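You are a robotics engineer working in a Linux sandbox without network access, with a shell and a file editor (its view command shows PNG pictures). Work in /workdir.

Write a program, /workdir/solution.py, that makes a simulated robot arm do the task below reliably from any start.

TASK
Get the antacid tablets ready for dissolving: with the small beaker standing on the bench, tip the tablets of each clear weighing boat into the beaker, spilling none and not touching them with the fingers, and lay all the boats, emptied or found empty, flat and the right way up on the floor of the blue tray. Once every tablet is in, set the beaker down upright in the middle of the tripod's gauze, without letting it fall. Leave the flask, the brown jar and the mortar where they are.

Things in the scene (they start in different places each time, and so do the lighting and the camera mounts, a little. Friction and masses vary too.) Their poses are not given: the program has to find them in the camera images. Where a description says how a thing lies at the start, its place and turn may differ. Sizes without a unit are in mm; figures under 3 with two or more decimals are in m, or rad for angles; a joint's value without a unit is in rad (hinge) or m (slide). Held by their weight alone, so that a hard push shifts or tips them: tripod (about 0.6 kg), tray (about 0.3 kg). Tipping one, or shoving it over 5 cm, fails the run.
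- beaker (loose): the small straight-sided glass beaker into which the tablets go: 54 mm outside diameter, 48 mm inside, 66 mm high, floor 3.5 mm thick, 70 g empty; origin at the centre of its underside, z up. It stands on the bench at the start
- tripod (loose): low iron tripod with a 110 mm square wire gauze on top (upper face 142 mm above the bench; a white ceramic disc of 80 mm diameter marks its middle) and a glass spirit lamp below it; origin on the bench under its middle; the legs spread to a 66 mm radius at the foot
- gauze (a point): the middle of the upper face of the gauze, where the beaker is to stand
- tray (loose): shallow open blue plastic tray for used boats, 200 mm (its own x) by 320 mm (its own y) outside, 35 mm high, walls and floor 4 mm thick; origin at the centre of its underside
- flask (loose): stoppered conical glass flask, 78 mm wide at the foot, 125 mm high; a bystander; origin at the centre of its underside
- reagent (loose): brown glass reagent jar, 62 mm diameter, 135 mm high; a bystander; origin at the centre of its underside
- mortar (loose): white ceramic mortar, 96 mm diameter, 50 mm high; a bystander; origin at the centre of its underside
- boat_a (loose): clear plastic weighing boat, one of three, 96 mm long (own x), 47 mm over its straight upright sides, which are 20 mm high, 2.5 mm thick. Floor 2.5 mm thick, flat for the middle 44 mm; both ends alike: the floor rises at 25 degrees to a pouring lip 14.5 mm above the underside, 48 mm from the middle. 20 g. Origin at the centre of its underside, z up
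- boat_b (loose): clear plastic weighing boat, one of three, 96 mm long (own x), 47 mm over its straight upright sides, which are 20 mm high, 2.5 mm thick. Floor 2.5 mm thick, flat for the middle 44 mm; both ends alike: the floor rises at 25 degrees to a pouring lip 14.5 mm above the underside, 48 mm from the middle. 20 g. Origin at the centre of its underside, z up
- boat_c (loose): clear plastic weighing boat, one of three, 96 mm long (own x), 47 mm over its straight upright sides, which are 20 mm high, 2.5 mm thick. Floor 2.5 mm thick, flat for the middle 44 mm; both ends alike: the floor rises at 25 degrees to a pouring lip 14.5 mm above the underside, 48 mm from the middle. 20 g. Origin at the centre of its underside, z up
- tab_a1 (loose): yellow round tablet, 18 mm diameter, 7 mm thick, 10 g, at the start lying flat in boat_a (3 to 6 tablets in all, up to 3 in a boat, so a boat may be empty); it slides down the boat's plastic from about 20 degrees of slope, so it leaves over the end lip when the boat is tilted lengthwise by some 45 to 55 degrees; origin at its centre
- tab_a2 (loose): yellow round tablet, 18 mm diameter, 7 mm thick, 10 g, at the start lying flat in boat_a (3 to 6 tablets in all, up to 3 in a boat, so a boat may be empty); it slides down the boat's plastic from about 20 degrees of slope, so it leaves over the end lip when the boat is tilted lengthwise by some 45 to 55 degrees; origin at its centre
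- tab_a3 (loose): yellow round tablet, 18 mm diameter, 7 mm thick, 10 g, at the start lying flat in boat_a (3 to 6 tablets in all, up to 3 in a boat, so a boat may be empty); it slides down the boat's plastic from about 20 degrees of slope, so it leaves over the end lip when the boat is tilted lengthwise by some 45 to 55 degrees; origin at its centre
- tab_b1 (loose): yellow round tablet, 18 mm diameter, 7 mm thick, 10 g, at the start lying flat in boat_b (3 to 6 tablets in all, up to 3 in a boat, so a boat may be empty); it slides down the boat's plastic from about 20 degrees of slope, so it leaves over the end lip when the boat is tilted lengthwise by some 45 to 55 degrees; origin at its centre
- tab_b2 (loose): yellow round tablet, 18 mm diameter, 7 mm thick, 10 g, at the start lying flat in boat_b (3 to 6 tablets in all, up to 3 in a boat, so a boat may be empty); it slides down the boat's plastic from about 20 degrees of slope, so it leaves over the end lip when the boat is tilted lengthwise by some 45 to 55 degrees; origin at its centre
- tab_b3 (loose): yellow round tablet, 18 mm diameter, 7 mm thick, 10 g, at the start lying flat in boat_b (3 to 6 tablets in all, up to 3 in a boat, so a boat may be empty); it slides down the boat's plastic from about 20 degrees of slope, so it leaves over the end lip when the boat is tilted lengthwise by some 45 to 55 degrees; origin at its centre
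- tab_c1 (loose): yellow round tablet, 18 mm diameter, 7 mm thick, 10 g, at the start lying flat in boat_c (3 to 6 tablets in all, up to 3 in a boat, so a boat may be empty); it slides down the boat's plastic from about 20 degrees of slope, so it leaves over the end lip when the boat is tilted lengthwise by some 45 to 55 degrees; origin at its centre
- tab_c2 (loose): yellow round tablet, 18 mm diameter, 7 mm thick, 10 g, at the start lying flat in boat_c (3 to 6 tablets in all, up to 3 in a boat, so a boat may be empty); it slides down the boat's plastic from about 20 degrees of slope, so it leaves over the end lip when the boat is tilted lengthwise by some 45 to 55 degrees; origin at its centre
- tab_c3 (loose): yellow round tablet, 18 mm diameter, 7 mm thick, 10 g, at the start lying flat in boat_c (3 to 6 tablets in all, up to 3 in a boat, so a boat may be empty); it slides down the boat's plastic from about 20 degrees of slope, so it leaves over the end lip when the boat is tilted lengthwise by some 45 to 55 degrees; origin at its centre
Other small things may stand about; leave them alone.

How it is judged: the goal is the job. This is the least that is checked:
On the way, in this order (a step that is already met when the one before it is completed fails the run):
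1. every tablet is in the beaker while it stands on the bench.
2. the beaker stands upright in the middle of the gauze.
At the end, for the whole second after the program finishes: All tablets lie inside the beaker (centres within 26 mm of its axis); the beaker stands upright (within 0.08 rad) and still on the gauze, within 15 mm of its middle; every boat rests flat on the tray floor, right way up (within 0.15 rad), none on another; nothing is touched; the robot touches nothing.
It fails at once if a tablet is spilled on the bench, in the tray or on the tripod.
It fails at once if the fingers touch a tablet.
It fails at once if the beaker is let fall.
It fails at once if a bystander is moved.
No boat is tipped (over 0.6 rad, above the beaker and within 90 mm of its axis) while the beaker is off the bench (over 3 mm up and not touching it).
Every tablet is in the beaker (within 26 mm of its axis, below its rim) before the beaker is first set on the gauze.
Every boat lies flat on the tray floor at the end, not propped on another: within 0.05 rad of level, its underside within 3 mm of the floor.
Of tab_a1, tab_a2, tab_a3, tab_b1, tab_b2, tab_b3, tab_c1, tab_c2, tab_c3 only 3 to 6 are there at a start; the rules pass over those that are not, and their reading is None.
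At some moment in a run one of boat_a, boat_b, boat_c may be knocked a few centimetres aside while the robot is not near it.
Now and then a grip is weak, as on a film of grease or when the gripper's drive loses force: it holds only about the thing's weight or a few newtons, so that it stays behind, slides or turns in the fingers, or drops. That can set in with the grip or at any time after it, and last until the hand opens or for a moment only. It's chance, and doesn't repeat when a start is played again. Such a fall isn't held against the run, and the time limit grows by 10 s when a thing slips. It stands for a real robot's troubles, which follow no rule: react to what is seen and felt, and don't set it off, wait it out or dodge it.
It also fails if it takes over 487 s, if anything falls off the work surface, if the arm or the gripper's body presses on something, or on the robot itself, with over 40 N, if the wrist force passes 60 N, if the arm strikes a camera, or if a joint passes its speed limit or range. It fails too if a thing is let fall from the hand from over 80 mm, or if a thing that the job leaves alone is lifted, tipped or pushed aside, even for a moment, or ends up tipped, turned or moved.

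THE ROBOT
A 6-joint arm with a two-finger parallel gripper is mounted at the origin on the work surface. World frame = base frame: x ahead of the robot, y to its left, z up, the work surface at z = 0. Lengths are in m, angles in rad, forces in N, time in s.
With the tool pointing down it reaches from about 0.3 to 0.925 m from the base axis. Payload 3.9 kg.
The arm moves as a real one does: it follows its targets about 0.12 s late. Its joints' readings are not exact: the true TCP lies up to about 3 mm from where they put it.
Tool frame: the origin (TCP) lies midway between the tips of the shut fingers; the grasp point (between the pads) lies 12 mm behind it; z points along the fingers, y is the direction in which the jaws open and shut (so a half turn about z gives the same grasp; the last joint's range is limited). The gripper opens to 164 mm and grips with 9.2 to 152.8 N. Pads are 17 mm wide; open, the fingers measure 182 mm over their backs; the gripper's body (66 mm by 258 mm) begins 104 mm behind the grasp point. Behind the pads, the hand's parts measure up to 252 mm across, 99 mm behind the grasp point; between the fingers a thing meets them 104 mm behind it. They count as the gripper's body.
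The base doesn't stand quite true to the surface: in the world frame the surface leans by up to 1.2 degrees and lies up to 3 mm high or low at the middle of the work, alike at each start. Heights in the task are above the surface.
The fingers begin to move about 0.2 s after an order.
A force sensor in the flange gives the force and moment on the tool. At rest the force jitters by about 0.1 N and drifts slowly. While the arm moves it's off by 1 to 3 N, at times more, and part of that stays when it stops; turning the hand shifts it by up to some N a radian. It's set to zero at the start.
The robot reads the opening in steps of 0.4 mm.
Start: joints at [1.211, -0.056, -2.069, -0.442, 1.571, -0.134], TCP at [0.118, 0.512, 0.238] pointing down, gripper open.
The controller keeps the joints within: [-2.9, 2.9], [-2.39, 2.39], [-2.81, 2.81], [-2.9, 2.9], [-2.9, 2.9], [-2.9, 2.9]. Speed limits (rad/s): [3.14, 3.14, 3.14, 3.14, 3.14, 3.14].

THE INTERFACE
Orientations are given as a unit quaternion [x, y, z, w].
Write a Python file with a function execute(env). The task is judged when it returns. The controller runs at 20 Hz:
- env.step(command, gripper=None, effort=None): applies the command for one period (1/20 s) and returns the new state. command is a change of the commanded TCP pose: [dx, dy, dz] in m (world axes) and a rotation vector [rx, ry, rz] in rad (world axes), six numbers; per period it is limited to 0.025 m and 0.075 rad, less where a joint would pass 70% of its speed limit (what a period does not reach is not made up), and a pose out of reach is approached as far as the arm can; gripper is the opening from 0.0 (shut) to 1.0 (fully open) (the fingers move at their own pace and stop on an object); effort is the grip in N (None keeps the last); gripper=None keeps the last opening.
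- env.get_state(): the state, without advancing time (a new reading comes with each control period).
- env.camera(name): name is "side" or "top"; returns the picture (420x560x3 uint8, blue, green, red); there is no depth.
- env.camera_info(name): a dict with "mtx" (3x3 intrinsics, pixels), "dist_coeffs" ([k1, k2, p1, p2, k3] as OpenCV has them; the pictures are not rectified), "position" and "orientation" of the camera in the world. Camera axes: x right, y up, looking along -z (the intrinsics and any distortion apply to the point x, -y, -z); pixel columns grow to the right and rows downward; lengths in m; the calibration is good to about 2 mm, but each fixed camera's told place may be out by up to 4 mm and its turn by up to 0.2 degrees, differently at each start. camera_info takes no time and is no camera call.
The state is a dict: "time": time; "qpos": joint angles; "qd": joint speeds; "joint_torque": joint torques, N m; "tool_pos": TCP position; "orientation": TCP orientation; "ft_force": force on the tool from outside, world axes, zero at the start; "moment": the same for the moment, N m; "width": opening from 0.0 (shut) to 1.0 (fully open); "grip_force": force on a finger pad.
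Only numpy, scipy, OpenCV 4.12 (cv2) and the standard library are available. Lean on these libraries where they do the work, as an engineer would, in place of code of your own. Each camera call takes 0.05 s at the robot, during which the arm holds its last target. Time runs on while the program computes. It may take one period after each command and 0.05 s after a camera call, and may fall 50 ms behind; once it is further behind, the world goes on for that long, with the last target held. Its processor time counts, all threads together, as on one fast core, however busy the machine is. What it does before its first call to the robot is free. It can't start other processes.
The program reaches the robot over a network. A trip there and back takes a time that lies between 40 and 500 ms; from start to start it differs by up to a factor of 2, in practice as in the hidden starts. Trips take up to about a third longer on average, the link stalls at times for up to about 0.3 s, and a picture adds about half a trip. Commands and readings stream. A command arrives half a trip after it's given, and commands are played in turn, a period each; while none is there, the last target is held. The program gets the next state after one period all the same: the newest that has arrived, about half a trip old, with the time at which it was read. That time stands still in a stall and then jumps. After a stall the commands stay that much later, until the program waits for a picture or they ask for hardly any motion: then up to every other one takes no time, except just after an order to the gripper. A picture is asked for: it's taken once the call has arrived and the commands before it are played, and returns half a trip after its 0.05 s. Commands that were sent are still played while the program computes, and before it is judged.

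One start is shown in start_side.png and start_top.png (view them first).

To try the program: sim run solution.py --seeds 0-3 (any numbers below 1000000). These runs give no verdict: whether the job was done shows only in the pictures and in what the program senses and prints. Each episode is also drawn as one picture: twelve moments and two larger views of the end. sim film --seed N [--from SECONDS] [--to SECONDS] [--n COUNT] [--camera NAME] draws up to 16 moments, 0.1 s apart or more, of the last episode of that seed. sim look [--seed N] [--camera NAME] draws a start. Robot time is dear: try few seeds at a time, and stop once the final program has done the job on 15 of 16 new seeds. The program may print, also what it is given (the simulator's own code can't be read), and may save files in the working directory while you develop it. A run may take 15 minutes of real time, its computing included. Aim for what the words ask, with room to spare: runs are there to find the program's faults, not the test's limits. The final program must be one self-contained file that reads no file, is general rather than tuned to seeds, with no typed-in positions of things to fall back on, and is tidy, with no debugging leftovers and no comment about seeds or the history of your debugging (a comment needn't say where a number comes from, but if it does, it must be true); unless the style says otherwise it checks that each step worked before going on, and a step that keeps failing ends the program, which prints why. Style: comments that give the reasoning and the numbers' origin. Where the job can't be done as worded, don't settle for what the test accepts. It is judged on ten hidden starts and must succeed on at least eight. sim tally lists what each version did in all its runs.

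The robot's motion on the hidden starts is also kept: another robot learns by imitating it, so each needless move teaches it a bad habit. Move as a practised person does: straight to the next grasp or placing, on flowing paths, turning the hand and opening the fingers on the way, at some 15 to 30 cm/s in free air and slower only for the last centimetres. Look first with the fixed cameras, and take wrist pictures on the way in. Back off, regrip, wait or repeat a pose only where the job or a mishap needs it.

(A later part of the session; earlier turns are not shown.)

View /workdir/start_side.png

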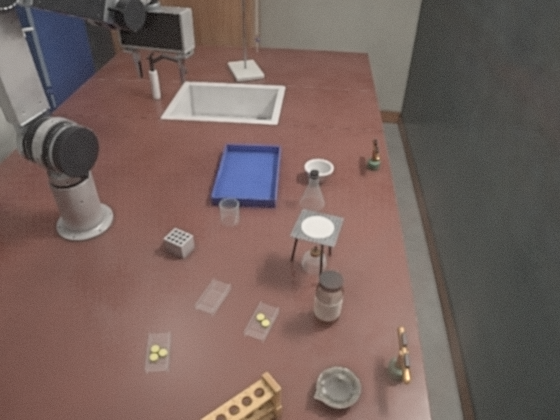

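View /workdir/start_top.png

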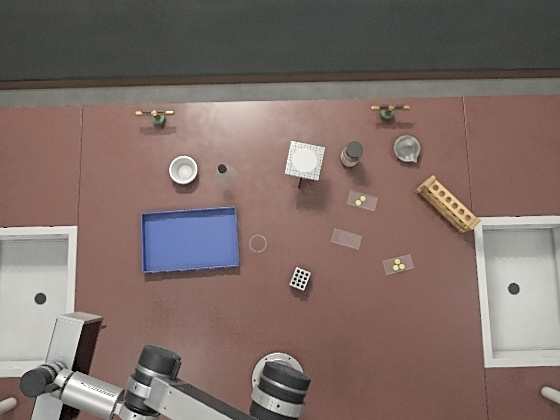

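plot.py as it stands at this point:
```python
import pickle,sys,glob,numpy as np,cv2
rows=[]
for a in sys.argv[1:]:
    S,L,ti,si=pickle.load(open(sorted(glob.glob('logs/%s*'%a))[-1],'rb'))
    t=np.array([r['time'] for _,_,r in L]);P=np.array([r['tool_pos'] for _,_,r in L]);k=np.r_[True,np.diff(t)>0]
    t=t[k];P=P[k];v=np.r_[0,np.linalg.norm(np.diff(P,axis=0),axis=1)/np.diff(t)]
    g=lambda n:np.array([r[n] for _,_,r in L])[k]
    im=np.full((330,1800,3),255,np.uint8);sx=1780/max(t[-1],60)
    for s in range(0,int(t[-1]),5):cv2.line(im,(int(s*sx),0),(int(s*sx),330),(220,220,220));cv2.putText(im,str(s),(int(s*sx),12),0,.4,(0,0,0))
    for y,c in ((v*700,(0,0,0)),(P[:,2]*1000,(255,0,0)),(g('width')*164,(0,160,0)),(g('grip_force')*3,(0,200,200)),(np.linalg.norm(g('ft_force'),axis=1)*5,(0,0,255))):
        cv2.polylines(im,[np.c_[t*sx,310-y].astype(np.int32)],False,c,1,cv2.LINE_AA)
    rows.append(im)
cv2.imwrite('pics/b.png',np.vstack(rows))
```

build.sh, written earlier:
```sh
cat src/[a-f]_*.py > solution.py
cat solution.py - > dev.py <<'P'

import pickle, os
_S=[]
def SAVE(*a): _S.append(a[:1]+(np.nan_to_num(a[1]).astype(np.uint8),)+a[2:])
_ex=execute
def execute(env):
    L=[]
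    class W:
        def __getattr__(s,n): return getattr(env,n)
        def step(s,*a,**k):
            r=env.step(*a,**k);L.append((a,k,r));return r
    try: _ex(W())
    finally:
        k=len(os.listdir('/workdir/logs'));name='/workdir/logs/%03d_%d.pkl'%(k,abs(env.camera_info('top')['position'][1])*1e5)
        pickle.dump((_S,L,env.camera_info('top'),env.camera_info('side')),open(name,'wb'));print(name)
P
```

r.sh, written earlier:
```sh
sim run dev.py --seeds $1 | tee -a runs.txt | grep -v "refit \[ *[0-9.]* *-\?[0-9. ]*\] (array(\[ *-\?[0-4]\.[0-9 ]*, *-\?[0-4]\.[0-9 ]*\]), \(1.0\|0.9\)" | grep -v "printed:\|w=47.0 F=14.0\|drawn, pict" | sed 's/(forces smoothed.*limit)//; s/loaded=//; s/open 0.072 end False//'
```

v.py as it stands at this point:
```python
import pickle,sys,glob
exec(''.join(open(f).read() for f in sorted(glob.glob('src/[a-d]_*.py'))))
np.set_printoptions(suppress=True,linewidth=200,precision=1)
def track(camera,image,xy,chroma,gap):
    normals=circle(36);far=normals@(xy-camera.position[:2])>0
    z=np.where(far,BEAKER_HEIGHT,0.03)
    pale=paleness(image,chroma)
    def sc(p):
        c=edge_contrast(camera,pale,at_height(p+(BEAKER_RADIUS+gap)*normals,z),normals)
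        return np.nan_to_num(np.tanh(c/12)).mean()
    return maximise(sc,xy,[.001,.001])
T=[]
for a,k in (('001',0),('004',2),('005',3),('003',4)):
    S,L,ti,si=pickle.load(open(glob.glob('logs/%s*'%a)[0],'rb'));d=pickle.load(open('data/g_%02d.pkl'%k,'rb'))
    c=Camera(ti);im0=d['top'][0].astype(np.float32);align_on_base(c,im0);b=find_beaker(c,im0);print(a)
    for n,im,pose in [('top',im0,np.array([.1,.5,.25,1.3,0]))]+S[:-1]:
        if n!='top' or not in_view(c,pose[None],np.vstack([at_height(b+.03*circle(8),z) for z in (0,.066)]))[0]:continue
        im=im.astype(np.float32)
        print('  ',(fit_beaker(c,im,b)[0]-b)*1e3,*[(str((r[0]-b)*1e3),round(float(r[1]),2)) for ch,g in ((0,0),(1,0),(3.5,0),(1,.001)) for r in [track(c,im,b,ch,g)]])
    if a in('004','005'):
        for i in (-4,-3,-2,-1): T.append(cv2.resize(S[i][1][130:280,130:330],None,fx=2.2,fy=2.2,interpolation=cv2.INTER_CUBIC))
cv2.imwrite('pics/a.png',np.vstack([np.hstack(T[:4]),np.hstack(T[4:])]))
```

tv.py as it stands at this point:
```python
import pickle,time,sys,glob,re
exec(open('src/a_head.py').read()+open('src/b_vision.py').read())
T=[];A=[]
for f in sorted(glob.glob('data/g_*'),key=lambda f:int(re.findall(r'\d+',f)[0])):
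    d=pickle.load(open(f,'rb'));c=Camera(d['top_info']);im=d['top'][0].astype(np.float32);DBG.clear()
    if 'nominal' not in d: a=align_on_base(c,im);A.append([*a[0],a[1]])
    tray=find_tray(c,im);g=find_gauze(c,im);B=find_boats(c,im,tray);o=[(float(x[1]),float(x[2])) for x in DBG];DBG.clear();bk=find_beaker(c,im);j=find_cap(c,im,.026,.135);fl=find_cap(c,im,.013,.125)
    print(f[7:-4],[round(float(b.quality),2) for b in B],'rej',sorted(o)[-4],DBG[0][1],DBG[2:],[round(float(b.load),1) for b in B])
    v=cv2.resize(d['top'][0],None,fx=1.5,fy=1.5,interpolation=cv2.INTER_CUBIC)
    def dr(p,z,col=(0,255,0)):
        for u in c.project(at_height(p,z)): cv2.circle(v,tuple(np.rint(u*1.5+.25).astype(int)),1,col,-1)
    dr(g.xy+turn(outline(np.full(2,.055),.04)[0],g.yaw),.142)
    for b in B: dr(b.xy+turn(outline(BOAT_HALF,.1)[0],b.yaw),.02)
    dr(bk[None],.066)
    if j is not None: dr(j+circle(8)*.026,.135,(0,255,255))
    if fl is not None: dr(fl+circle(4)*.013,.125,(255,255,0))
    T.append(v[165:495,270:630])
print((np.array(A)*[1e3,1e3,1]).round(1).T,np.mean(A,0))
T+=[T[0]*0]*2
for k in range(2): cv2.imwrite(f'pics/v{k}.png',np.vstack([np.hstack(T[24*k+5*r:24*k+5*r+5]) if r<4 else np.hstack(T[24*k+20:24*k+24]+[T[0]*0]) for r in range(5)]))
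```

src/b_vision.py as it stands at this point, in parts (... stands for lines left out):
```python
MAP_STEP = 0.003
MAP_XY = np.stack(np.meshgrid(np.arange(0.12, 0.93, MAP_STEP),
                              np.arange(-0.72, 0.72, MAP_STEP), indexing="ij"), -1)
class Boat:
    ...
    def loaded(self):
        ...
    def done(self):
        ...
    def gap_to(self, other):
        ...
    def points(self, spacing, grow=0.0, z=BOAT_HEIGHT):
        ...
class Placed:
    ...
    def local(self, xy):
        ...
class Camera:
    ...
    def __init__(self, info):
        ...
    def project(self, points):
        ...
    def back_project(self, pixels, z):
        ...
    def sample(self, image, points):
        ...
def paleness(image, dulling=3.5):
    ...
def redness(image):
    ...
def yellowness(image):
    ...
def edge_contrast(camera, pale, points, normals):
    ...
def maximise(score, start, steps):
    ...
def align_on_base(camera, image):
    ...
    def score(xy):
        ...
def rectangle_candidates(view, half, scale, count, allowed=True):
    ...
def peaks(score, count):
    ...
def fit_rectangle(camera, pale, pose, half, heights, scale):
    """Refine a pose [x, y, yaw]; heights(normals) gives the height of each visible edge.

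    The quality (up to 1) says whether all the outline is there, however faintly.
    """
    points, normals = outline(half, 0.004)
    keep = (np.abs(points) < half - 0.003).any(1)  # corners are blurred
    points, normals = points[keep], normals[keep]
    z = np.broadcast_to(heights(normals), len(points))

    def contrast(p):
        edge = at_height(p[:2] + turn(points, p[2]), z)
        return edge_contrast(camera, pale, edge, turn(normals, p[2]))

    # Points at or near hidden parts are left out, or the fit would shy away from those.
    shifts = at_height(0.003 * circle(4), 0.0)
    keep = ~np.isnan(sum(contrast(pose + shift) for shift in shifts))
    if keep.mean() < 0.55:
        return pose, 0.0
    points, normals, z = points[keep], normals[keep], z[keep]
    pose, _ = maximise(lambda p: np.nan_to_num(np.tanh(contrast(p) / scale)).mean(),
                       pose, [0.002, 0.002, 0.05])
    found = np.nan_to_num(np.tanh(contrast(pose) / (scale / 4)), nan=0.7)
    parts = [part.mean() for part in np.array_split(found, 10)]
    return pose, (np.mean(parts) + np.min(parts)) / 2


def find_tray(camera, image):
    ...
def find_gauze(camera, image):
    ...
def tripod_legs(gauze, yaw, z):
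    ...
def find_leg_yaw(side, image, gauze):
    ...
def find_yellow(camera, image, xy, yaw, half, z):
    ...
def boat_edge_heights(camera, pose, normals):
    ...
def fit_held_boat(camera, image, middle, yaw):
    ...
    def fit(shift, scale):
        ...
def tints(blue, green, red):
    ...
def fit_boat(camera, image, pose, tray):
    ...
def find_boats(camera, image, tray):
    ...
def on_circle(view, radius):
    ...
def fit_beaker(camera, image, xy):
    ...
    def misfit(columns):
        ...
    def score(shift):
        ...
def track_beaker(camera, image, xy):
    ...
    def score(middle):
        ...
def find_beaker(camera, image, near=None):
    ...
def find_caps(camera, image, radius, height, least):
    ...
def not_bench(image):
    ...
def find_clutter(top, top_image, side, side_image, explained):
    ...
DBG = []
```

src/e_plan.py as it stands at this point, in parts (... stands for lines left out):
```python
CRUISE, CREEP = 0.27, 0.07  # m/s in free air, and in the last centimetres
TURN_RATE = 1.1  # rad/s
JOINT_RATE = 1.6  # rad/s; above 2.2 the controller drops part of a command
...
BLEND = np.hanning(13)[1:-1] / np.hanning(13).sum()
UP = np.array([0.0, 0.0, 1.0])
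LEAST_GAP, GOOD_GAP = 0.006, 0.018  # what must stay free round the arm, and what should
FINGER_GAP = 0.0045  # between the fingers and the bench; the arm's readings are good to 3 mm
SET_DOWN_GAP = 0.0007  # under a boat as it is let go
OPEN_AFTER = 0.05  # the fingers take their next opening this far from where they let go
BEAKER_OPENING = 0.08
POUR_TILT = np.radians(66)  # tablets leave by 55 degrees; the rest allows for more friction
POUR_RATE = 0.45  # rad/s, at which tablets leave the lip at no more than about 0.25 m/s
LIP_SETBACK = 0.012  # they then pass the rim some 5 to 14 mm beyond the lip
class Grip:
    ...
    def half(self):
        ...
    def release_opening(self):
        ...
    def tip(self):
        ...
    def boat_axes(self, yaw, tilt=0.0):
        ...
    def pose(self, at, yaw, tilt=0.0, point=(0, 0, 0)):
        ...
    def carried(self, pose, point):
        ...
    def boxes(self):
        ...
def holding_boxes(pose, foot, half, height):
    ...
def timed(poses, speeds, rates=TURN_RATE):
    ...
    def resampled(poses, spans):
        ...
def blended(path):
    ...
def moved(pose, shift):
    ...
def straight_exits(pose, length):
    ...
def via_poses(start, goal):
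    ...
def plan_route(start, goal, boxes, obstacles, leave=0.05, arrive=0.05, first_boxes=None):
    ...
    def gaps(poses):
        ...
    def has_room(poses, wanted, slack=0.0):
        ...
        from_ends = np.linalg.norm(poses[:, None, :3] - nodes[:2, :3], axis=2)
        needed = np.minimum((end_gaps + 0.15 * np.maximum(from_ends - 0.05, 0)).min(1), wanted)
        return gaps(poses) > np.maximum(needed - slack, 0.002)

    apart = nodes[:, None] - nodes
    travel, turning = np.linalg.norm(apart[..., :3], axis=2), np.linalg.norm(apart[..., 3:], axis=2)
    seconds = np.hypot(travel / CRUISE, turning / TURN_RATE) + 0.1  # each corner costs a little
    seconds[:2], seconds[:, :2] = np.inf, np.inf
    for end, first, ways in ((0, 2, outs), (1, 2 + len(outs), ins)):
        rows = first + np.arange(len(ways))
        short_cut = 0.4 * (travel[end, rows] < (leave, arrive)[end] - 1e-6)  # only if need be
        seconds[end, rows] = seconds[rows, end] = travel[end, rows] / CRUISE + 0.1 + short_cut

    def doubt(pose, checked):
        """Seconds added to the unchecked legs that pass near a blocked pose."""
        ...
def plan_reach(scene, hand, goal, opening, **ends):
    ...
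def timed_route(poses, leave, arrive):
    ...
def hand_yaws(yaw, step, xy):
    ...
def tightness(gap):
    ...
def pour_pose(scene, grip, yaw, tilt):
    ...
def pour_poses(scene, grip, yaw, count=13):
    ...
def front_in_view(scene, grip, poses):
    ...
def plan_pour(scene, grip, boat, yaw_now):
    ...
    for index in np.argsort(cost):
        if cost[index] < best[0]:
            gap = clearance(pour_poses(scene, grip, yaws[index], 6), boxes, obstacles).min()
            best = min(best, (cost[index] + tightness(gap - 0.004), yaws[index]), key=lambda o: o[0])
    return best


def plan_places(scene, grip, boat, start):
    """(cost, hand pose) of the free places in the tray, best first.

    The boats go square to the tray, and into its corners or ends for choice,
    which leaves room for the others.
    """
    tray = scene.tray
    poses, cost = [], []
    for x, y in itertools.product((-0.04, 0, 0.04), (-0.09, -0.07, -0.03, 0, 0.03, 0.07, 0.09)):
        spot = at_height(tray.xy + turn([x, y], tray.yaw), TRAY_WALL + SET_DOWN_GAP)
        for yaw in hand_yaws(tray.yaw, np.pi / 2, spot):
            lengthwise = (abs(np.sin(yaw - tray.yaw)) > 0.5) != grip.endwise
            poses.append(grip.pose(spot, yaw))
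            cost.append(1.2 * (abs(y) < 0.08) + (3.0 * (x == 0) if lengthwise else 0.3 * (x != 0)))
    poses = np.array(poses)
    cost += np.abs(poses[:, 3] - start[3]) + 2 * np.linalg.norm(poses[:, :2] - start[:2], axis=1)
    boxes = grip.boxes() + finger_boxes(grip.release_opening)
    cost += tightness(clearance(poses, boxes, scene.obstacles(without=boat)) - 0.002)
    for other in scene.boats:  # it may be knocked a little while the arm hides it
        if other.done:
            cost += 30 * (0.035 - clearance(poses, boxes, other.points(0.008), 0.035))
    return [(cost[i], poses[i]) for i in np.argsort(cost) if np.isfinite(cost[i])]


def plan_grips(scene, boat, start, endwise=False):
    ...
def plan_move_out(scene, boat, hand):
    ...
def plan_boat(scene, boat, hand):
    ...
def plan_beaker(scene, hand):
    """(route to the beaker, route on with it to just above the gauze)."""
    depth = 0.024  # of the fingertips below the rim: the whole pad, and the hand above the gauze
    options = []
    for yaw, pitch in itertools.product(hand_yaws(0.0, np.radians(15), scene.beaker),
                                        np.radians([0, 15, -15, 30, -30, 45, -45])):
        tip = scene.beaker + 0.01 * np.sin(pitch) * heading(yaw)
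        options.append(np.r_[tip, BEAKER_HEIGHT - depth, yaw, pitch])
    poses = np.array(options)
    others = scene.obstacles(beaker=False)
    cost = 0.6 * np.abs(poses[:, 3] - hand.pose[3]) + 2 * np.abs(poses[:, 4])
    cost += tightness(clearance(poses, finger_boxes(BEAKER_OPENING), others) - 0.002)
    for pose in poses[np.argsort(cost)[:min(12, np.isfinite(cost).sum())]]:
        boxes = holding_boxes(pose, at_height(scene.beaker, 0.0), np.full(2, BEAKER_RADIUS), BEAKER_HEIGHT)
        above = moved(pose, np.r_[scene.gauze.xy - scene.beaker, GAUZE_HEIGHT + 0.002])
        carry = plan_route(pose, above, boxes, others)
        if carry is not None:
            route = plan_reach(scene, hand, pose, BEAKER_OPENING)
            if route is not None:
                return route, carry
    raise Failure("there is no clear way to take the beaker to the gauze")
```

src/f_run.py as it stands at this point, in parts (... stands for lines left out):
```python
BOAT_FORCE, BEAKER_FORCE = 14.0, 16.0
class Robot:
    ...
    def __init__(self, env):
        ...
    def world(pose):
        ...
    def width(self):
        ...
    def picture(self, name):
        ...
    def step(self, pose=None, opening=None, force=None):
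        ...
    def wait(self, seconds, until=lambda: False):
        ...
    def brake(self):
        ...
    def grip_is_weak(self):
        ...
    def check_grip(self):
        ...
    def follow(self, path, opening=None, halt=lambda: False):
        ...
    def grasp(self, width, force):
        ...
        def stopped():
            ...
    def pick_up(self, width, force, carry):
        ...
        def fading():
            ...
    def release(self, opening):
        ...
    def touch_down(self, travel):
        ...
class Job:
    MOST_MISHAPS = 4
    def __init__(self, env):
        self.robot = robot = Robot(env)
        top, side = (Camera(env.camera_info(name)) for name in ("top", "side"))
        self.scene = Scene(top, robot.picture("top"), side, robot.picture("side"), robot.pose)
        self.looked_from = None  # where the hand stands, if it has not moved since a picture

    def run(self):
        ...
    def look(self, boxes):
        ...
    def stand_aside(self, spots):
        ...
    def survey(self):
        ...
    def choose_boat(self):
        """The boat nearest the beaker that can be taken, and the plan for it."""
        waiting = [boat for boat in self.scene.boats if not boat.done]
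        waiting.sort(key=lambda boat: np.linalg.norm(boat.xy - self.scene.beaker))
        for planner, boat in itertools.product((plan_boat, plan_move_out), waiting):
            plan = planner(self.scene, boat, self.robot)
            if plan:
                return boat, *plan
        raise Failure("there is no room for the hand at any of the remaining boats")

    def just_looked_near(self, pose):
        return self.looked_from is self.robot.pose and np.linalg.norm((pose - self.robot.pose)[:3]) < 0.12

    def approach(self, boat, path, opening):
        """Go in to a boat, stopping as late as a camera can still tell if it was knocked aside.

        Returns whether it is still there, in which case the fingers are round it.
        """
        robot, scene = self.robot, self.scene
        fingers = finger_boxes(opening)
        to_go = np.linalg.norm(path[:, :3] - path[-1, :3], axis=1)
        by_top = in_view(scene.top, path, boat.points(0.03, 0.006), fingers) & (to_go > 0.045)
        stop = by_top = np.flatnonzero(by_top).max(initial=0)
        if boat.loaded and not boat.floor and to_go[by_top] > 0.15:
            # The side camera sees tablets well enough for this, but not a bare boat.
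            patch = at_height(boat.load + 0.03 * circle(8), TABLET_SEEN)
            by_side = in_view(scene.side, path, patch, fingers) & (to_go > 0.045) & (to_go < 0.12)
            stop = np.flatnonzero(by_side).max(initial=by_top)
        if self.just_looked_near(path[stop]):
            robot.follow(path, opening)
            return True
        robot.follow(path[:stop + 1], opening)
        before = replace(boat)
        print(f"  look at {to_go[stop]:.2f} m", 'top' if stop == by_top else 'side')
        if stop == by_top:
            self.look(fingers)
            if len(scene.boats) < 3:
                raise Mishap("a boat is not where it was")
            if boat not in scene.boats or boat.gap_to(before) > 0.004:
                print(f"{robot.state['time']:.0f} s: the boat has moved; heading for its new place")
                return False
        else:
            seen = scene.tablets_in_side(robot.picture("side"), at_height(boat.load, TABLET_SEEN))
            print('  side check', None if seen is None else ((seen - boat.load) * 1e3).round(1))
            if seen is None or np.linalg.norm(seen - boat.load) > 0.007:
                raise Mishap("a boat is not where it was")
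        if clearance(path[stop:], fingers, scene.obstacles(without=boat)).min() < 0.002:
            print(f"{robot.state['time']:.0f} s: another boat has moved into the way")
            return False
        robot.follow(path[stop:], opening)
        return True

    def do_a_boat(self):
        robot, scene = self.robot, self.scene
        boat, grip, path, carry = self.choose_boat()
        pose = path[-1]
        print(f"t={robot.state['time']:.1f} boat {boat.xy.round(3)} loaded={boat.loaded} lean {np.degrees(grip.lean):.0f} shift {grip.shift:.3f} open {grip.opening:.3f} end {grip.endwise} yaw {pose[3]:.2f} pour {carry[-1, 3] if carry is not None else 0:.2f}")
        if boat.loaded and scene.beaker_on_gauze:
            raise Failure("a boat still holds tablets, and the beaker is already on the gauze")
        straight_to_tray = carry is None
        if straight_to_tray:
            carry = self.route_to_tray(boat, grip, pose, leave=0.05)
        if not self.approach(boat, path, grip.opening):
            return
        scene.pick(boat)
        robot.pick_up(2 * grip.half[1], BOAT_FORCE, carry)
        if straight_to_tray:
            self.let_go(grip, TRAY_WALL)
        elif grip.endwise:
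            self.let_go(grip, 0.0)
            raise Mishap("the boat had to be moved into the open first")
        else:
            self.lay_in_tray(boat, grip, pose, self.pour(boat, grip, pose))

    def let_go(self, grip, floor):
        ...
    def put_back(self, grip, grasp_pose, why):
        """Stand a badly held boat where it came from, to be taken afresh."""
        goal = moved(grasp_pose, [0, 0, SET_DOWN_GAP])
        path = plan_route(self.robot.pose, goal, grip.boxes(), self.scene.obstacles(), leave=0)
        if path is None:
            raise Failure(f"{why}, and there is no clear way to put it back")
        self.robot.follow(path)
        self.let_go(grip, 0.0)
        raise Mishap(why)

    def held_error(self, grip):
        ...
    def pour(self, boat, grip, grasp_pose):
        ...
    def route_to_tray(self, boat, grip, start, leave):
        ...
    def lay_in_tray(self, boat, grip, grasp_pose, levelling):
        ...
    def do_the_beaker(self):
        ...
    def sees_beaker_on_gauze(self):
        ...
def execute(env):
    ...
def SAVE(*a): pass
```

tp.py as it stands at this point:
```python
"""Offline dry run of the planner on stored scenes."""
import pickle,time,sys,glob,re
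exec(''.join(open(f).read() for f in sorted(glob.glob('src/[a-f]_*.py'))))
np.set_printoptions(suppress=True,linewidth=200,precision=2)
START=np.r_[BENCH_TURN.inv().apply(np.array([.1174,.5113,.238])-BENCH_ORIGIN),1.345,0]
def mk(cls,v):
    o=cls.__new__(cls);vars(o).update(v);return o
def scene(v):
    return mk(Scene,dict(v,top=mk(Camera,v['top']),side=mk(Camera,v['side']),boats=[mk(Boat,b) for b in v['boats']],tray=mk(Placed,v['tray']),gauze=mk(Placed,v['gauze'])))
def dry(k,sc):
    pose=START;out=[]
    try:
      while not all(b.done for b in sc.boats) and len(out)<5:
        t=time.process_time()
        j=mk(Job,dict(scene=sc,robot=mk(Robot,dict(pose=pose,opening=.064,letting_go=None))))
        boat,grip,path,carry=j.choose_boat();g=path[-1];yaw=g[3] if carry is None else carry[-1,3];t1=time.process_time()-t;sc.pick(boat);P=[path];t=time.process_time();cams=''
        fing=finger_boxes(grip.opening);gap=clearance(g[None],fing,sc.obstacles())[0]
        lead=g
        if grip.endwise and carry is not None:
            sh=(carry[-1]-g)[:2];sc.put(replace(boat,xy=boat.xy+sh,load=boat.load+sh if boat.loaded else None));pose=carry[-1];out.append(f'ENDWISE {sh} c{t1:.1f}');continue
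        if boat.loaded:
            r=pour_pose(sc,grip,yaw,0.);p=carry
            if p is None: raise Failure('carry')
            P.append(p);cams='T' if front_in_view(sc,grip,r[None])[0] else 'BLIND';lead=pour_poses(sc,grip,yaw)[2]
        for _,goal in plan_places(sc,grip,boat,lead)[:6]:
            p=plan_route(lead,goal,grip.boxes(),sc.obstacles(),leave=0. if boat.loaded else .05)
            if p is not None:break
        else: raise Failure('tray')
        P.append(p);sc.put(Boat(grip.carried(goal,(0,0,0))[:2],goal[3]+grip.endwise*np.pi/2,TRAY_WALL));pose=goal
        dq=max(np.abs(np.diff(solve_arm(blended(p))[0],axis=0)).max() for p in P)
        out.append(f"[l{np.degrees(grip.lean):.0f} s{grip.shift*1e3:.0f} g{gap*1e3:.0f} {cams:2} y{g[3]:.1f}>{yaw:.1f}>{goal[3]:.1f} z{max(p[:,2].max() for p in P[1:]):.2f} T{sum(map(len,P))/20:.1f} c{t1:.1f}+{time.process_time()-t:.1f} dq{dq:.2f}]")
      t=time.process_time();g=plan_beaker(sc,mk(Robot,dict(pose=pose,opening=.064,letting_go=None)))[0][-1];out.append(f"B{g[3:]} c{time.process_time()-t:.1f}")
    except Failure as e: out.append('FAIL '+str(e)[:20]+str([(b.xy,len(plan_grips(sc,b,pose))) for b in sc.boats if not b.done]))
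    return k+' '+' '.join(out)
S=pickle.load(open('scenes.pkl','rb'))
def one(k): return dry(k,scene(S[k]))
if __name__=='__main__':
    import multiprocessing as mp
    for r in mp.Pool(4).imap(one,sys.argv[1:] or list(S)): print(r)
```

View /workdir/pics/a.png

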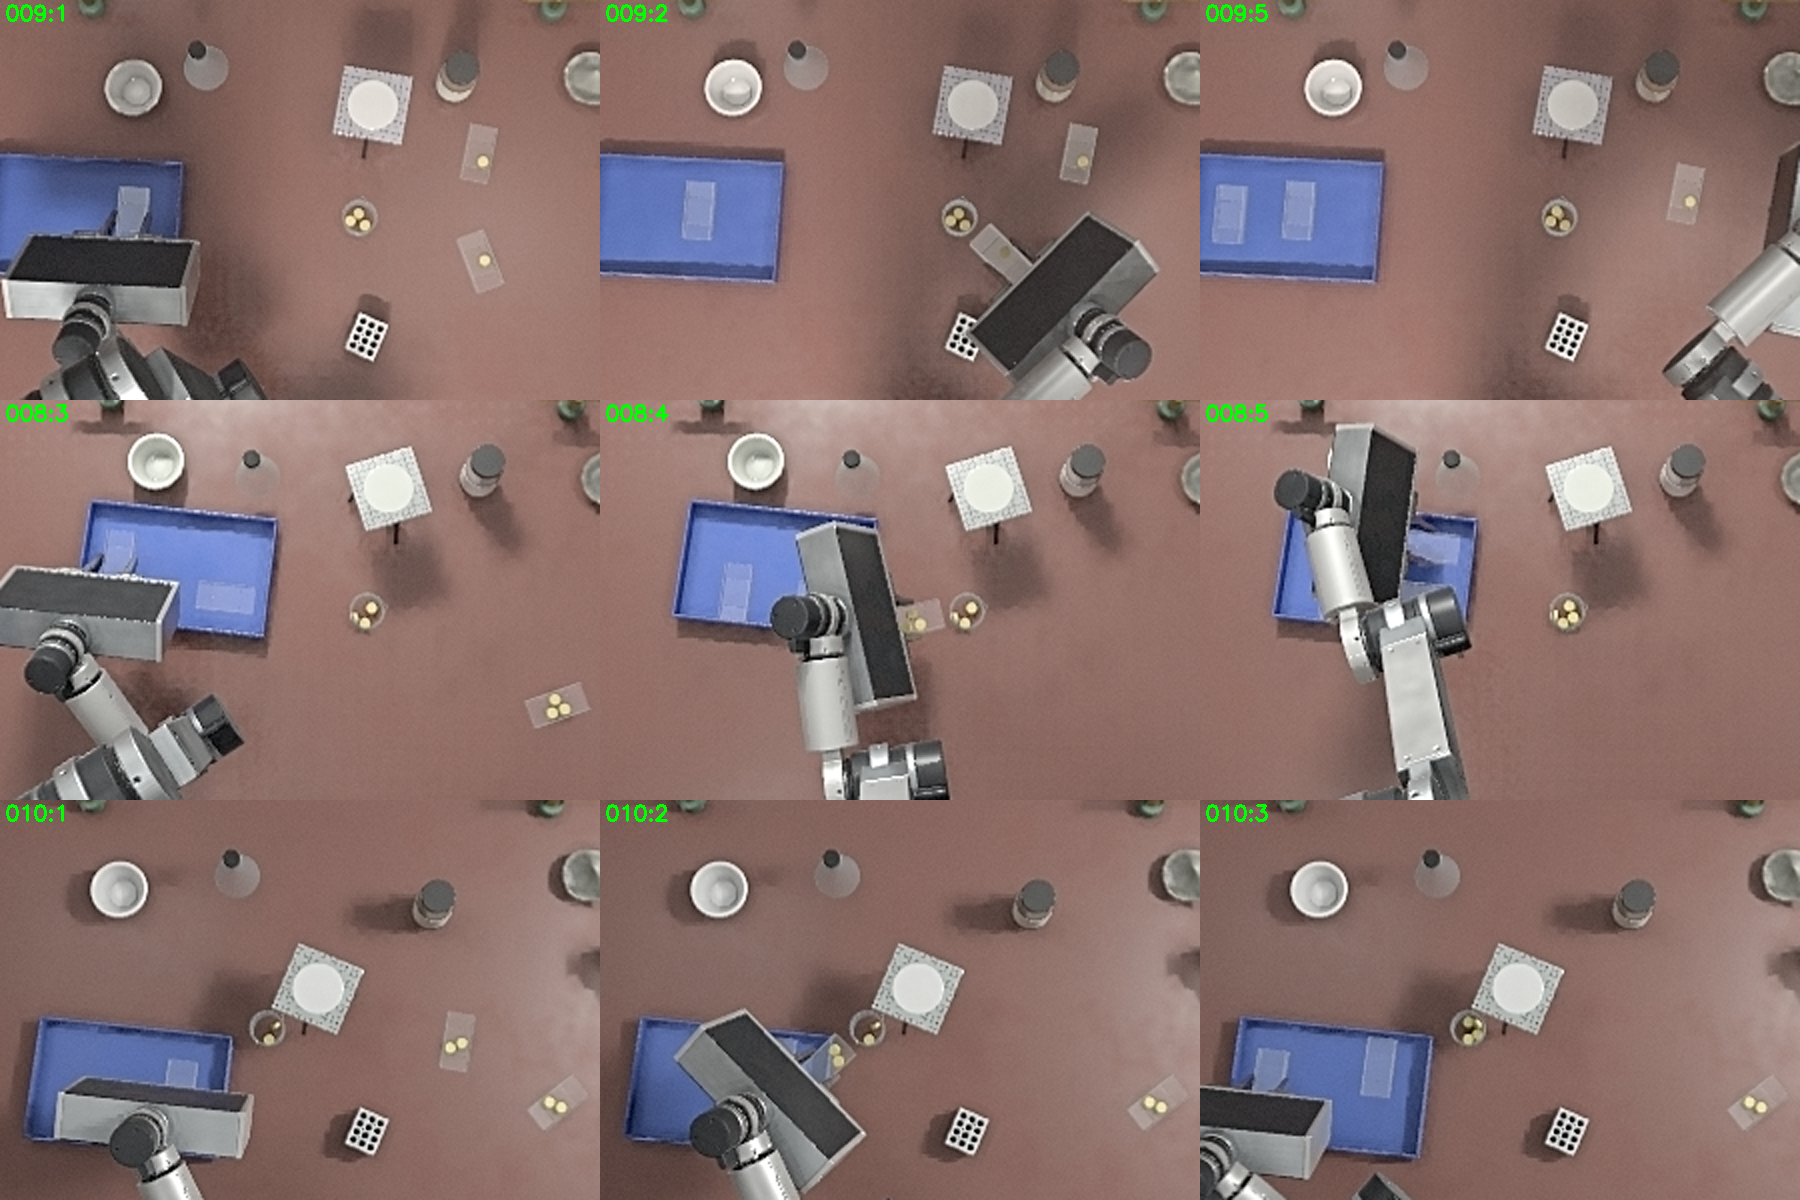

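```bash
cd /workdir; cat > v.py <<'E'
import pickle,sys,glob
exec(''.join(open(f).read() for f in sorted(glob.glob('src/[a-d]_*.py'))))
np.set_printoptions(suppress=True,linewidth=200,precision=3)
d=pickle.load(open('data/g_15.pkl','rb'));c=Camera(d['top_info']);T=[]
for im in d['top']:
  im=im.astype(np.float32);tray=find_tray(c,im)
  view=c.sample(paleness(im),at_height(MAP_XY,.012));print([p for p in rectangle_candidates(view,BOAT_HALF,4,12) if abs(p[1]+.3)<.02 and p[0]>.45])
  for st in ([.508,-.302,.711],[.512,-.30,.6],[.5,-.305,.65]):
    pose,q=fit_rectangle(c,paleness(im),np.array(st),BOAT_HALF,lambda n:boat_edge_heights(c,np.array(st),n),16);print(pose,q)
  pts,n=outline(BOAT_HALF,.004);k=(np.abs(pts)<BOAT_HALF-.003).any(1);pts,n=pts[k],n[k]
  print(edge_contrast(c,paleness(im),at_height(pose[:2]+turn(pts,pose[2]),boat_edge_heights(c,pose,n)),turn(n,pose[2])).round())
  u=c.project(np.r_[pose[:2],0]).round()
  for f in (im[...,1],4*(im[...,1]-im[...,2]),paleness(im)):
    p=cv2.getRectSubPix(f,(50,50),tuple(u));T.append(cv2.resize(np.clip((p-np.median(p))*3+128,0,255).astype(np.uint8),None,fx=8,fy=8,interpolation=0))
cv2.imwrite('pics/a.png',np.hstack(T[:3]))
E
python3 v.py
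```

View /workdir/pics/a.png

```text
[array([ 0.51 , -0.3  ,  0.654])]
[ 0.507 -0.296  0.613] 0.9325373
[ 0.511 -0.303  0.581] 0.7017908
[ 0.507 -0.296  0.606] 0.93547386
[16. 14. 13. 14. 14. 15. 16. 16. 16. 15.  1. 18. 20. 21. 19. 20. 19. 21. 26. 24. 20.  9.  6.  8.  9. 12. 11. 10.  9.  9.  7.  7.  4.  6.  8.  9. 11. 10.  8.  9.  9. 10. 10.  8.  6. 13. 16. 18. 13.
 13. 16. 12. 17. 30. 31. 15. 12. 14. 13. 14. 14. 15. 15. 15. 15. 15. 15. 12.]
[array([ 0.51 , -0.3  ,  0.654])]
[ 0.507 -0.296  0.617] 0.9116585
[ 0.511 -0.303  0.582] 0.6671071
[ 0.507 -0.296  0.619] 0.9127178
[15. 15. 12. 14. 16. 17. 16. 15. 16. 13.  0. 19. 21. 19. 18. 18. 18. 21. 24. 25. 23. 12. 10. 10.  9.  7.  9.  7.  6.  6.  8.  8.  5.  5.  9. 10. 10.  9.  6.  5.  6.  9. 10.  6.  5. 15. 14. 15. 14.
 14. 14. 11. 18. 29. 27. 13. 10. 12. 12. 14. 16. 13. 14. 16. 18. 14. 14. 11.]
```

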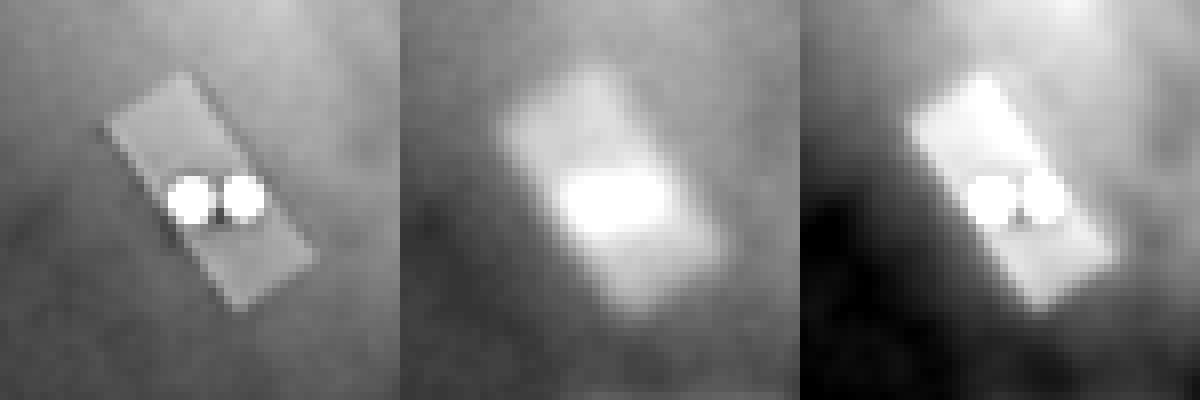

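```bash
cd /workdir; python3 - <<'E'
s=open('src/b_vision.py').read()
s=s.replace('''    pose, _ = maximise(lambda p: np.nan_to_num(np.tanh(contrast(p) / scale)).mean(),
                       pose, [0.002, 0.002, 0.05])
''','''
    def score(p):
        return np.nan_to_num(np.tanh(contrast(p) / scale)).mean()

    # A shaded wall makes a second, false edge a few mm off, so a few starts are compared.
    starts = [pose + [*turn([0, across], pose[2]), twist]
              for across in np.arange(-0.006, 0.0061, 0.002) for twist in (-0.06, 0, 0.06)]
    pose, _ = maximise(score, max(starts, key=score), [0.002, 0.002, 0.03])
''')
open('src/b_vision.py','w').write(s)
s=open('src/e_plan.py').read()
s=s.replace("def plan_places(scene, grip, boat, start):","def plan_places(scene, grip, boat, start, anywhere=False):")
s=s.replace("    which leaves room for the others.\n","    which leaves room for the others. Once a boat has been knocked about in it,\n    any gap may have to do.\n")
s=s.replace('''    for x, y in itertools.product((-0.04, 0, 0.04), (-0.09, -0.07, -0.03, 0, 0.03, 0.07, 0.09)):
''','''    xs, ys = (-0.04, 0, 0.04), (-0.09, -0.07, -0.03, 0, 0.03, 0.07, 0.09)
    if anywhere:
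        xs, ys = np.linspace(-0.044, 0.044, 5), np.linspace(-0.104, 0.104, 17)
    for x, y in itertools.product(xs, ys):
''')
s=s.replace("    return [(cost[i], poses[i]) for i in np.argsort(cost) if np.isfinite(cost[i])]\n","    places = [(cost[i], poses[i]) for i in np.argsort(cost) if np.isfinite(cost[i])]\n    return places if places or anywhere else plan_places(scene, grip, boat, start, anywhere=True)\n")
s=s.replace("GAUZE_HEIGHT + 0.002]","GAUZE_HEIGHT + 0.006]")
s=s.replace("                return route, carry\n","                return route, np.vstack([carry, moved(above, [0, 0, -0.002]), moved(above, [0, 0, -0.004])])\n")
open('src/e_plan.py','w').write(s)
s=open('src/f_run.py').read()
s=s.replace("    def approach(self, boat, path, opening):","    def approach(self, boat, path, opening, carry):")
s=s.replace("self.approach(boat, path, grip.opening)","self.approach(boat, path, grip.opening, carry)")
s=s.replace('''np.linalg.norm(seen - boat.load) > 0.007:
                raise Mishap("a boat is not where it was")
''','''np.linalg.norm(seen - boat.load) > 0.005:
                raise Mishap("a boat is not where it was")
            # Boats get knocked in the tray too, and the arm may hide them from here on.
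            if not all(in_view(scene.top, carry[-1:], b.points(0.03, 0.004))[0]
                       for b in scene.boats if b.done):
                self.look(fingers)
''')
s=s.replace('''        for planner, boat in itertools.product((plan_boat, plan_move_out), waiting):
            plan = planner(self.scene, boat, self.robot)
''','''        planners = [plan_boat] + [plan_move_out] * (self.moved_out < 3)
        for planner, boat in itertools.product(planners, waiting):
            plan = planner(self.scene, boat, self.robot)
''')
s=s.replace('''            self.let_go(grip, 0.0)
            raise Mishap("the boat had to be moved into the open first")
''','''            self.let_go(grip, 0.0)
            self.moved_out += 1
            self.survey()
''').replace("        self.looked_from = None","        self.moved_out = 0  # times a boat had to be moved into the open first\n        self.last_picture = None\n        self.looked_from = None")
s=s.replace('''        if straight_to_tray:
            carry = self.route_to_tray(boat, grip, pose, leave=0.05)
        if not self.approach(boat, path, grip.opening, carry):
            return
''','''        if not self.approach(boat, path, grip.opening, carry):
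            return
        if straight_to_tray:
            carry = self.route_to_tray(boat, grip, pose, leave=0.05)
''')
open('src/f_run.py','w').write(s)
s=open('tp.py').read().replace("dict(scene=sc,","dict(scene=sc,moved_out=0,");open('tp.py','w').write(s)
E
python3 ts.py | awk '{print $1,$2,$4,$5,$6}' | grep -v "1.0, 1.0, 1.0"; OMP_NUM_THREADS=1 OPENBLAS_NUM_THREADS=1 timeout 600 python3 -u tp.py > tp.out; grep -E "FAIL|END|BLIND" tp.out; wc -l tp.out; python3 plot.py 006 008 010
```

View /workdir/pics/b.png

```text
15 1.5s [1.0, 1.0, 0.94]
102 1.4s [1.0, 1.0, 0.86]
104 1.6s [1.0, 1.0, 0.99]
110 1.3s [1.0, 0.98, 0.94]
124 1.4s [1.0, 0.99, 0.94]
46 tp.out
```

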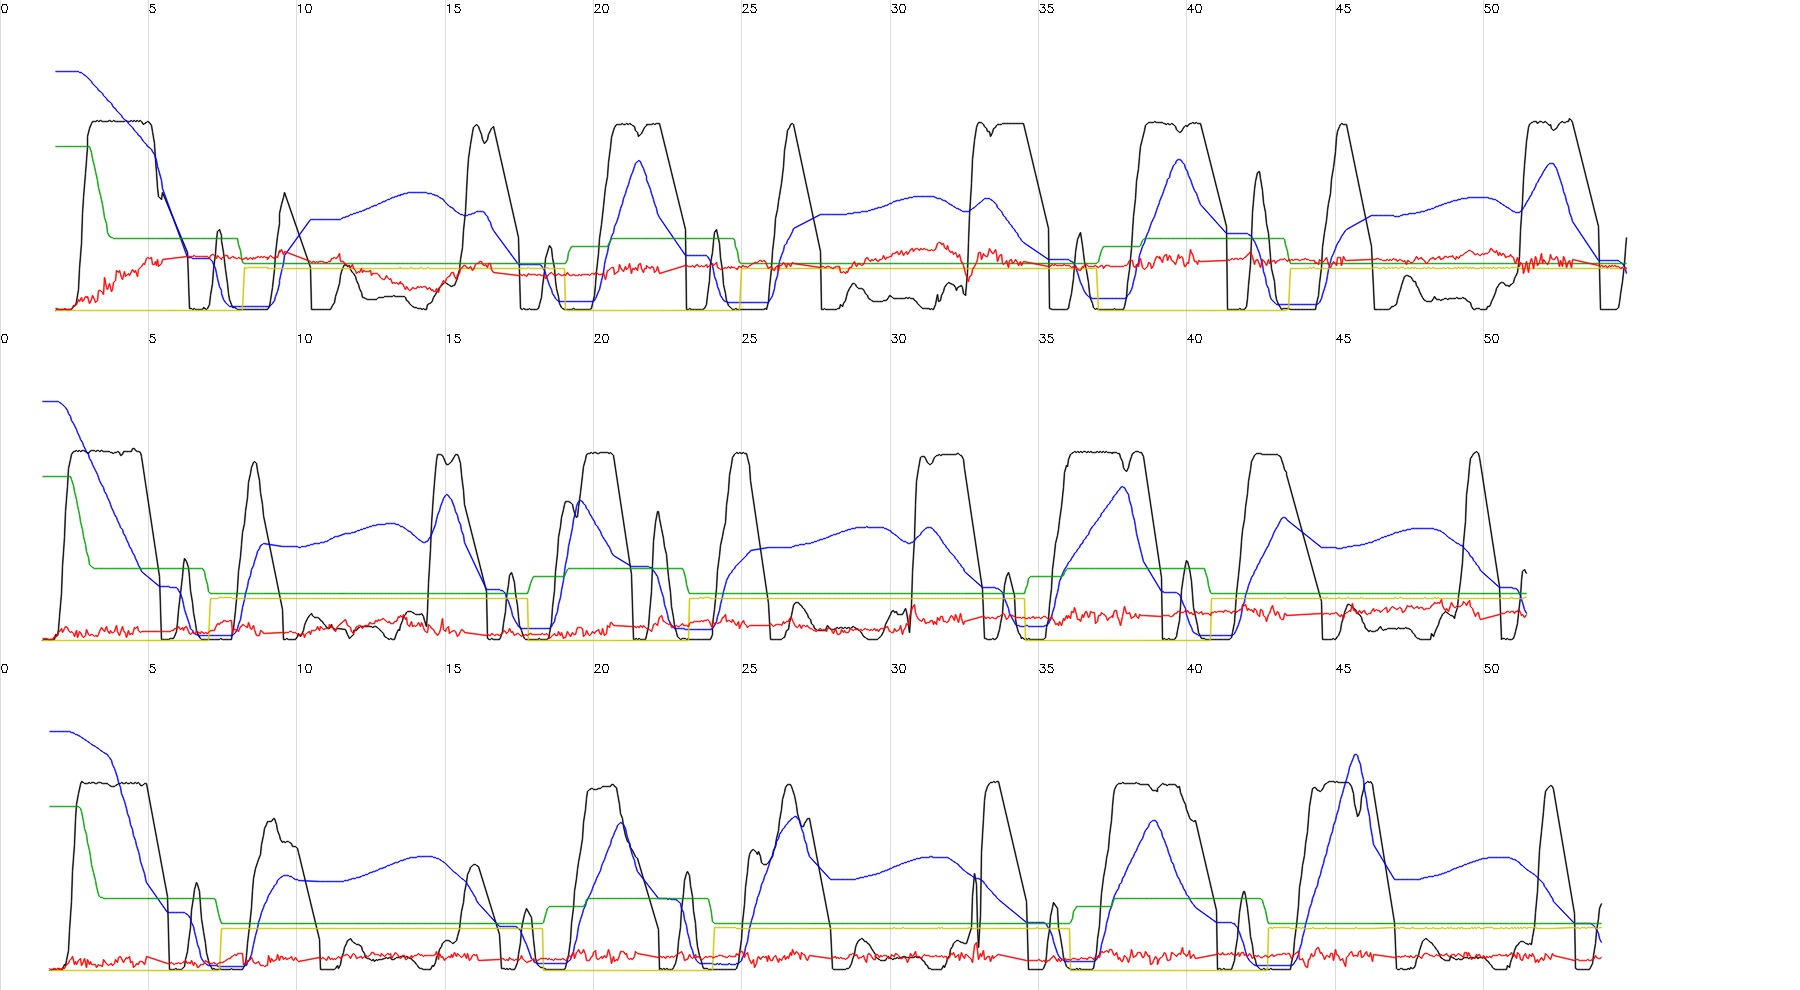

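```bash
cd /workdir; python3 - <<'E'
s=open('src/e_plan.py').read()
s=s.replace("    seconds[:2], seconds[:, :2] = np.inf, np.inf\n","    high = 5 * np.maximum(nodes[:, 2] - max(start[2], goal[2], 0.15), 0)  # loads are kept low\n    seconds += high + high[:, None]\n    seconds[:2], seconds[:, :2] = np.inf, np.inf\n")
open('src/e_plan.py','w').write(s)
E
OMP_NUM_THREADS=1 OPENBLAS_NUM_THREADS=1 timeout 600 python3 -u tp.py > tp.out; grep -o "z0.2[0-9]" tp.out | wc -l; grep -E "FAIL|END|BLIND" tp.out || { sh build.sh; sh r.sh 6; sh r.sh 200-203; }
```

```text
2
seed 6: ran (71.68 s, 1.21 s of it while the program computed)
  peaks : {'wrist_N': 13.72, 'joint_speed': 0.5}
    t=1.4 boat [ 0.498 -0.167] True lean 35 shift 0.000  yaw 0.31 pour 0.79
      look at 0.07 m side
      side check [0.1 0.8]
      beaker refit [-0.  -0.1] 1.0
      held fit [1.7 2.1] 1.0 0.95
      beaker refit [0.1 0. ] 0.97
      left ('yel', -23, -18)
    t=19.6 boat [ 0.448 -0.269] True lean 35 shift -0.000  yaw 0.36 pour 0.79
      look at 0.07 m side
      side check [-0.1 -0. ]
       refit [0.51 0.31] None
      beaker refit [-0.4  0.2] 1.0
      held fit [1.6 1.2] 1.0 0.9
      beaker refit [ 0.5 -0.5] 0.96
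      left ('yel', -21, -18)
    t=37.6 boat [ 0.63  -0.268] True lean 24 shift -0.004  yaw -0.20 pour -1.05
      look at 0.07 m side
      side check [ 0.  -0.3]
      beaker refit [-0.1  0. ] 0.99
      held fit [ 1.2 -0.9] 1.0 1.0
      beaker refit [0.3 0.2] 0.96
      left ('yel', -29, -22)
    t=56.5 beaker [ 0.52 -0.07  0.04  0.    0.  ]
      last look 2
      beaker refit [ 0.  -0.3] 0.99
      grasp t=62.5 w=53.9 F=16.0
      touch 31 [-0.8 -1.   0.1  0.7  2.1  3.5]
      on gauze [ 2.7 -1.7] ('yel', 1, 38)
    Done: the tablets are in the beaker, the beaker on the gauze, the boats in the tray.
    /workdir/logs/011_2585.pkl
1 run
seed 200: ran (69.43 s, 1.12 s of it while the program computed)
  peaks : {'wrist_N': 10.33, 'joint_speed': 0.49}
    t=1.0 boat [ 0.398 -0.179] True lean 35 shift -0.000  yaw 0.00 pour -0.79
      look at 0.09 m side
      side check [ 0.1 -0.2]
      beaker refit [-0.5  0.1] 1.0
      held fit [-0.8  3.4] 1.0 0.9
      beaker refit [0.2 0.3] 0.98
      left ('yel', 0, 38)
    t=18.9 boat [ 0.567 -0.214] True lean 35 shift 0.000  yaw -0.07 pour -0.79
      look at 0.07 m side
      side check [-0.3  0.1]
      beaker refit [-0.5  0.1] 0.99
      held fit [1. 1.] 1.0 0.8
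      beaker refit [ 0.4 -0.1] 0.98
      left ('yel', -48, -46)
    t=36.8 boat [ 0.329 -0.276] True lean 35 shift -0.000  yaw 0.06 pour -0.79
      look at 0.07 m side
      side check [-0.1  1.1]
      beaker refit [-0.7  0.1] 0.99
      held fit [0.4 0.9] 1.0 0.85
      beaker refit [1.1 1.2] 0.97
      left ('yel', -48, -47)
    t=55.3 beaker [ 0.5  -0.05  0.04  0.    0.  ]
      last look 3
      beaker refit [-0.  -0.6] 0.93
      grasp t=61.0 w=54.3 F=16.0
      touch 27 [-1.  -1.3  0.1  0.5  1.2  2.4]
      on gauze [ 2.5 -0.1] ('yel', 1, 44)
    Done: the tablets are in the beaker, the beaker on the gauze, the boats in the tray.
    /workdir/logs/013_549.pkl
seed 201: ran (70.97 s, 0.85 s of it while the program computed)
  peaks : {'wrist_N': 13.51, 'joint_speed': 0.51}
    t=1.4 boat [ 0.505 -0.158] True lean 24 shift -0.000  yaw 0.68 pour 0.79
      look at 0.07 m side
      side check [0.1 0.3]
       refit [ 0.45 -0.46] (array([  9.7, -17.6]), 1.0, True)
      beaker refit [-0.5  0.8] 1.0
      held fit [2.6 0.2] 1.0 0.85
      beaker refit [ 0.7 -0.5] 0.96
      left ('yel', -26, -20)
    t=18.6 boat [ 0.517 -0.326] True lean 35 shift 0.002  yaw -0.18 pour -1.05
      look at 0.07 m side
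      side check [1.6 0.7]
      beaker refit [0. 0.] 0.96
      held fit [ 0.9 -1.6] 1.0 0.8
      beaker refit [0. 0.] 0.95
      left ('yel', -43, -39)
    t=37.1 boat [ 0.459 -0.475] True lean 35 shift 0.004  yaw -2.15 pour -1.57
      look at 0.09 m top
      beaker refit [0. 0.] 0.95
      held fit [-0.5 -0. ] 1.0 0.7
      beaker refit [0.1 0.1] 0.95
      left ('yel', -44, -38)
    t=56.1 beaker [ 0.51 -0.04  0.04 -2.88  0.  ]
      last look 3
      beaker refit [0.3 0. ] 0.96
      grasp t=62.3 w=53.1 F=15.9
      touch 31 [-1.  -1.2 -1.3  0.9  1.8  2.6]
      on gauze [ 2.6 -5.2] ('yel', 4, 52)
    Done: the tablets are in the beaker, the beaker on the gauze, the boats in the tray.
    /workdir/logs/014_56.pkl
seed 202: ran (69.94 s, 1.15 s of it while the program computed)
  peaks : {'wrist_N': 14.87, 'joint_speed': 0.51}
    t=1.3 boat [ 0.55  -0.209] True lean 35 shift -0.000  yaw 0.27 pour 1.31
      look at 0.07 m side
      side check [0.7 0.4]
      beaker refit [0. 0.] 0.92
      held fit [0.9 1.1] 1.0 0.9
      beaker refit [0.2 0.1] 0.93
      left ('yel', -51, -43)
    t=20.2 boat [ 0.352 -0.258] True lean 35 shift -0.001  yaw -0.93 pour -1.05
      look at 0.06 m side
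      side check [-0.6 -0.2]
      beaker refit [0.1 0.1] 0.93
      held fit [-1.2  2.3] 1.0 0.9
      beaker refit [-0.6  0.3] 0.93
      left ('yel', -51, -45)
    t=39.3 boat [ 0.369 -0.39 ] False lean 0 shift 0.000  yaw -2.34 pour 0.00
      look at 0.17 m top
       refit [0.51 0.27] None
    48 s: the grip is weak; taking hold again
    t=54.5 beaker [ 0.54 -0.05  0.04 -1.57 -0.26]
      last look 3
      beaker refit [0.2 0.1] 0.93
      grasp t=61.4 w=53.1 F=15.9
      touch 31 [-1.9 -1.9 -1.8 -0.6  0.8  1.9]
      on gauze [1.8 1.3] ('yel', 2, 46)
    Done: the tablets are in the beaker, the beaker on the gauze, the boats in the tray.
    /workdir/logs/012_1403.pkl
seed 203: ran (74.23 s, 0.84 s of it while the program computed)
  peaks : {'wrist_N': 13.57, 'joint_speed': 0.52}
    t=1.3 boat [ 0.52 -0.1 ] True lean 35 shift 0.000  yaw 2.38 pour 2.09
      look at 0.10 m top
      beaker refit [-0.2  0.2] 0.98
      held fit [0.5 0.2] 1.0 0.75
       refit [ 0.46 -0.43] None
      beaker refit [0.2 0.3] 0.98
      left ('yel', -31, -26)
    t=19.4 boat [ 0.341 -0.298] True lean 35 shift -0.000  yaw 0.38 pour 1.31
      look at 0.10 m side
      side check [0.3 1. ]
      beaker refit [0. 0.] 0.99
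      held fit [1.2 1.6] 1.0 0.85
      left ('yel', -35, -23)
    t=38.1 boat [ 0.442 -0.429] True lean 35 shift 0.005  yaw -0.49 pour -1.05
      look at 0.05 m side
      side check [-0.1 -1.2]
      beaker refit [ 0.  -0.1] 0.98
      held fit [0.2 0.1] 1.0 0.7
      beaker refit [ 0.1 -0.3] 0.98
      left ('yel', -47, -44)
    t=59.1 beaker [ 0.41  0.1   0.04 -1.57  0.  ]
      last look 3
      beaker refit [0.3 0.2] 0.98
      grasp t=65.2 w=52.7 F=16.0
      touch 30 [-0.8 -0.5  0.1  1.4  2.1  2.6]
      on gauze [ 3.  -3.4] ('yel', 3, 53)
    Done: the tablets are in the beaker, the beaker on the gauze, the boats in the tray.
    /workdir/logs/015_1710.pkl
4 run
```

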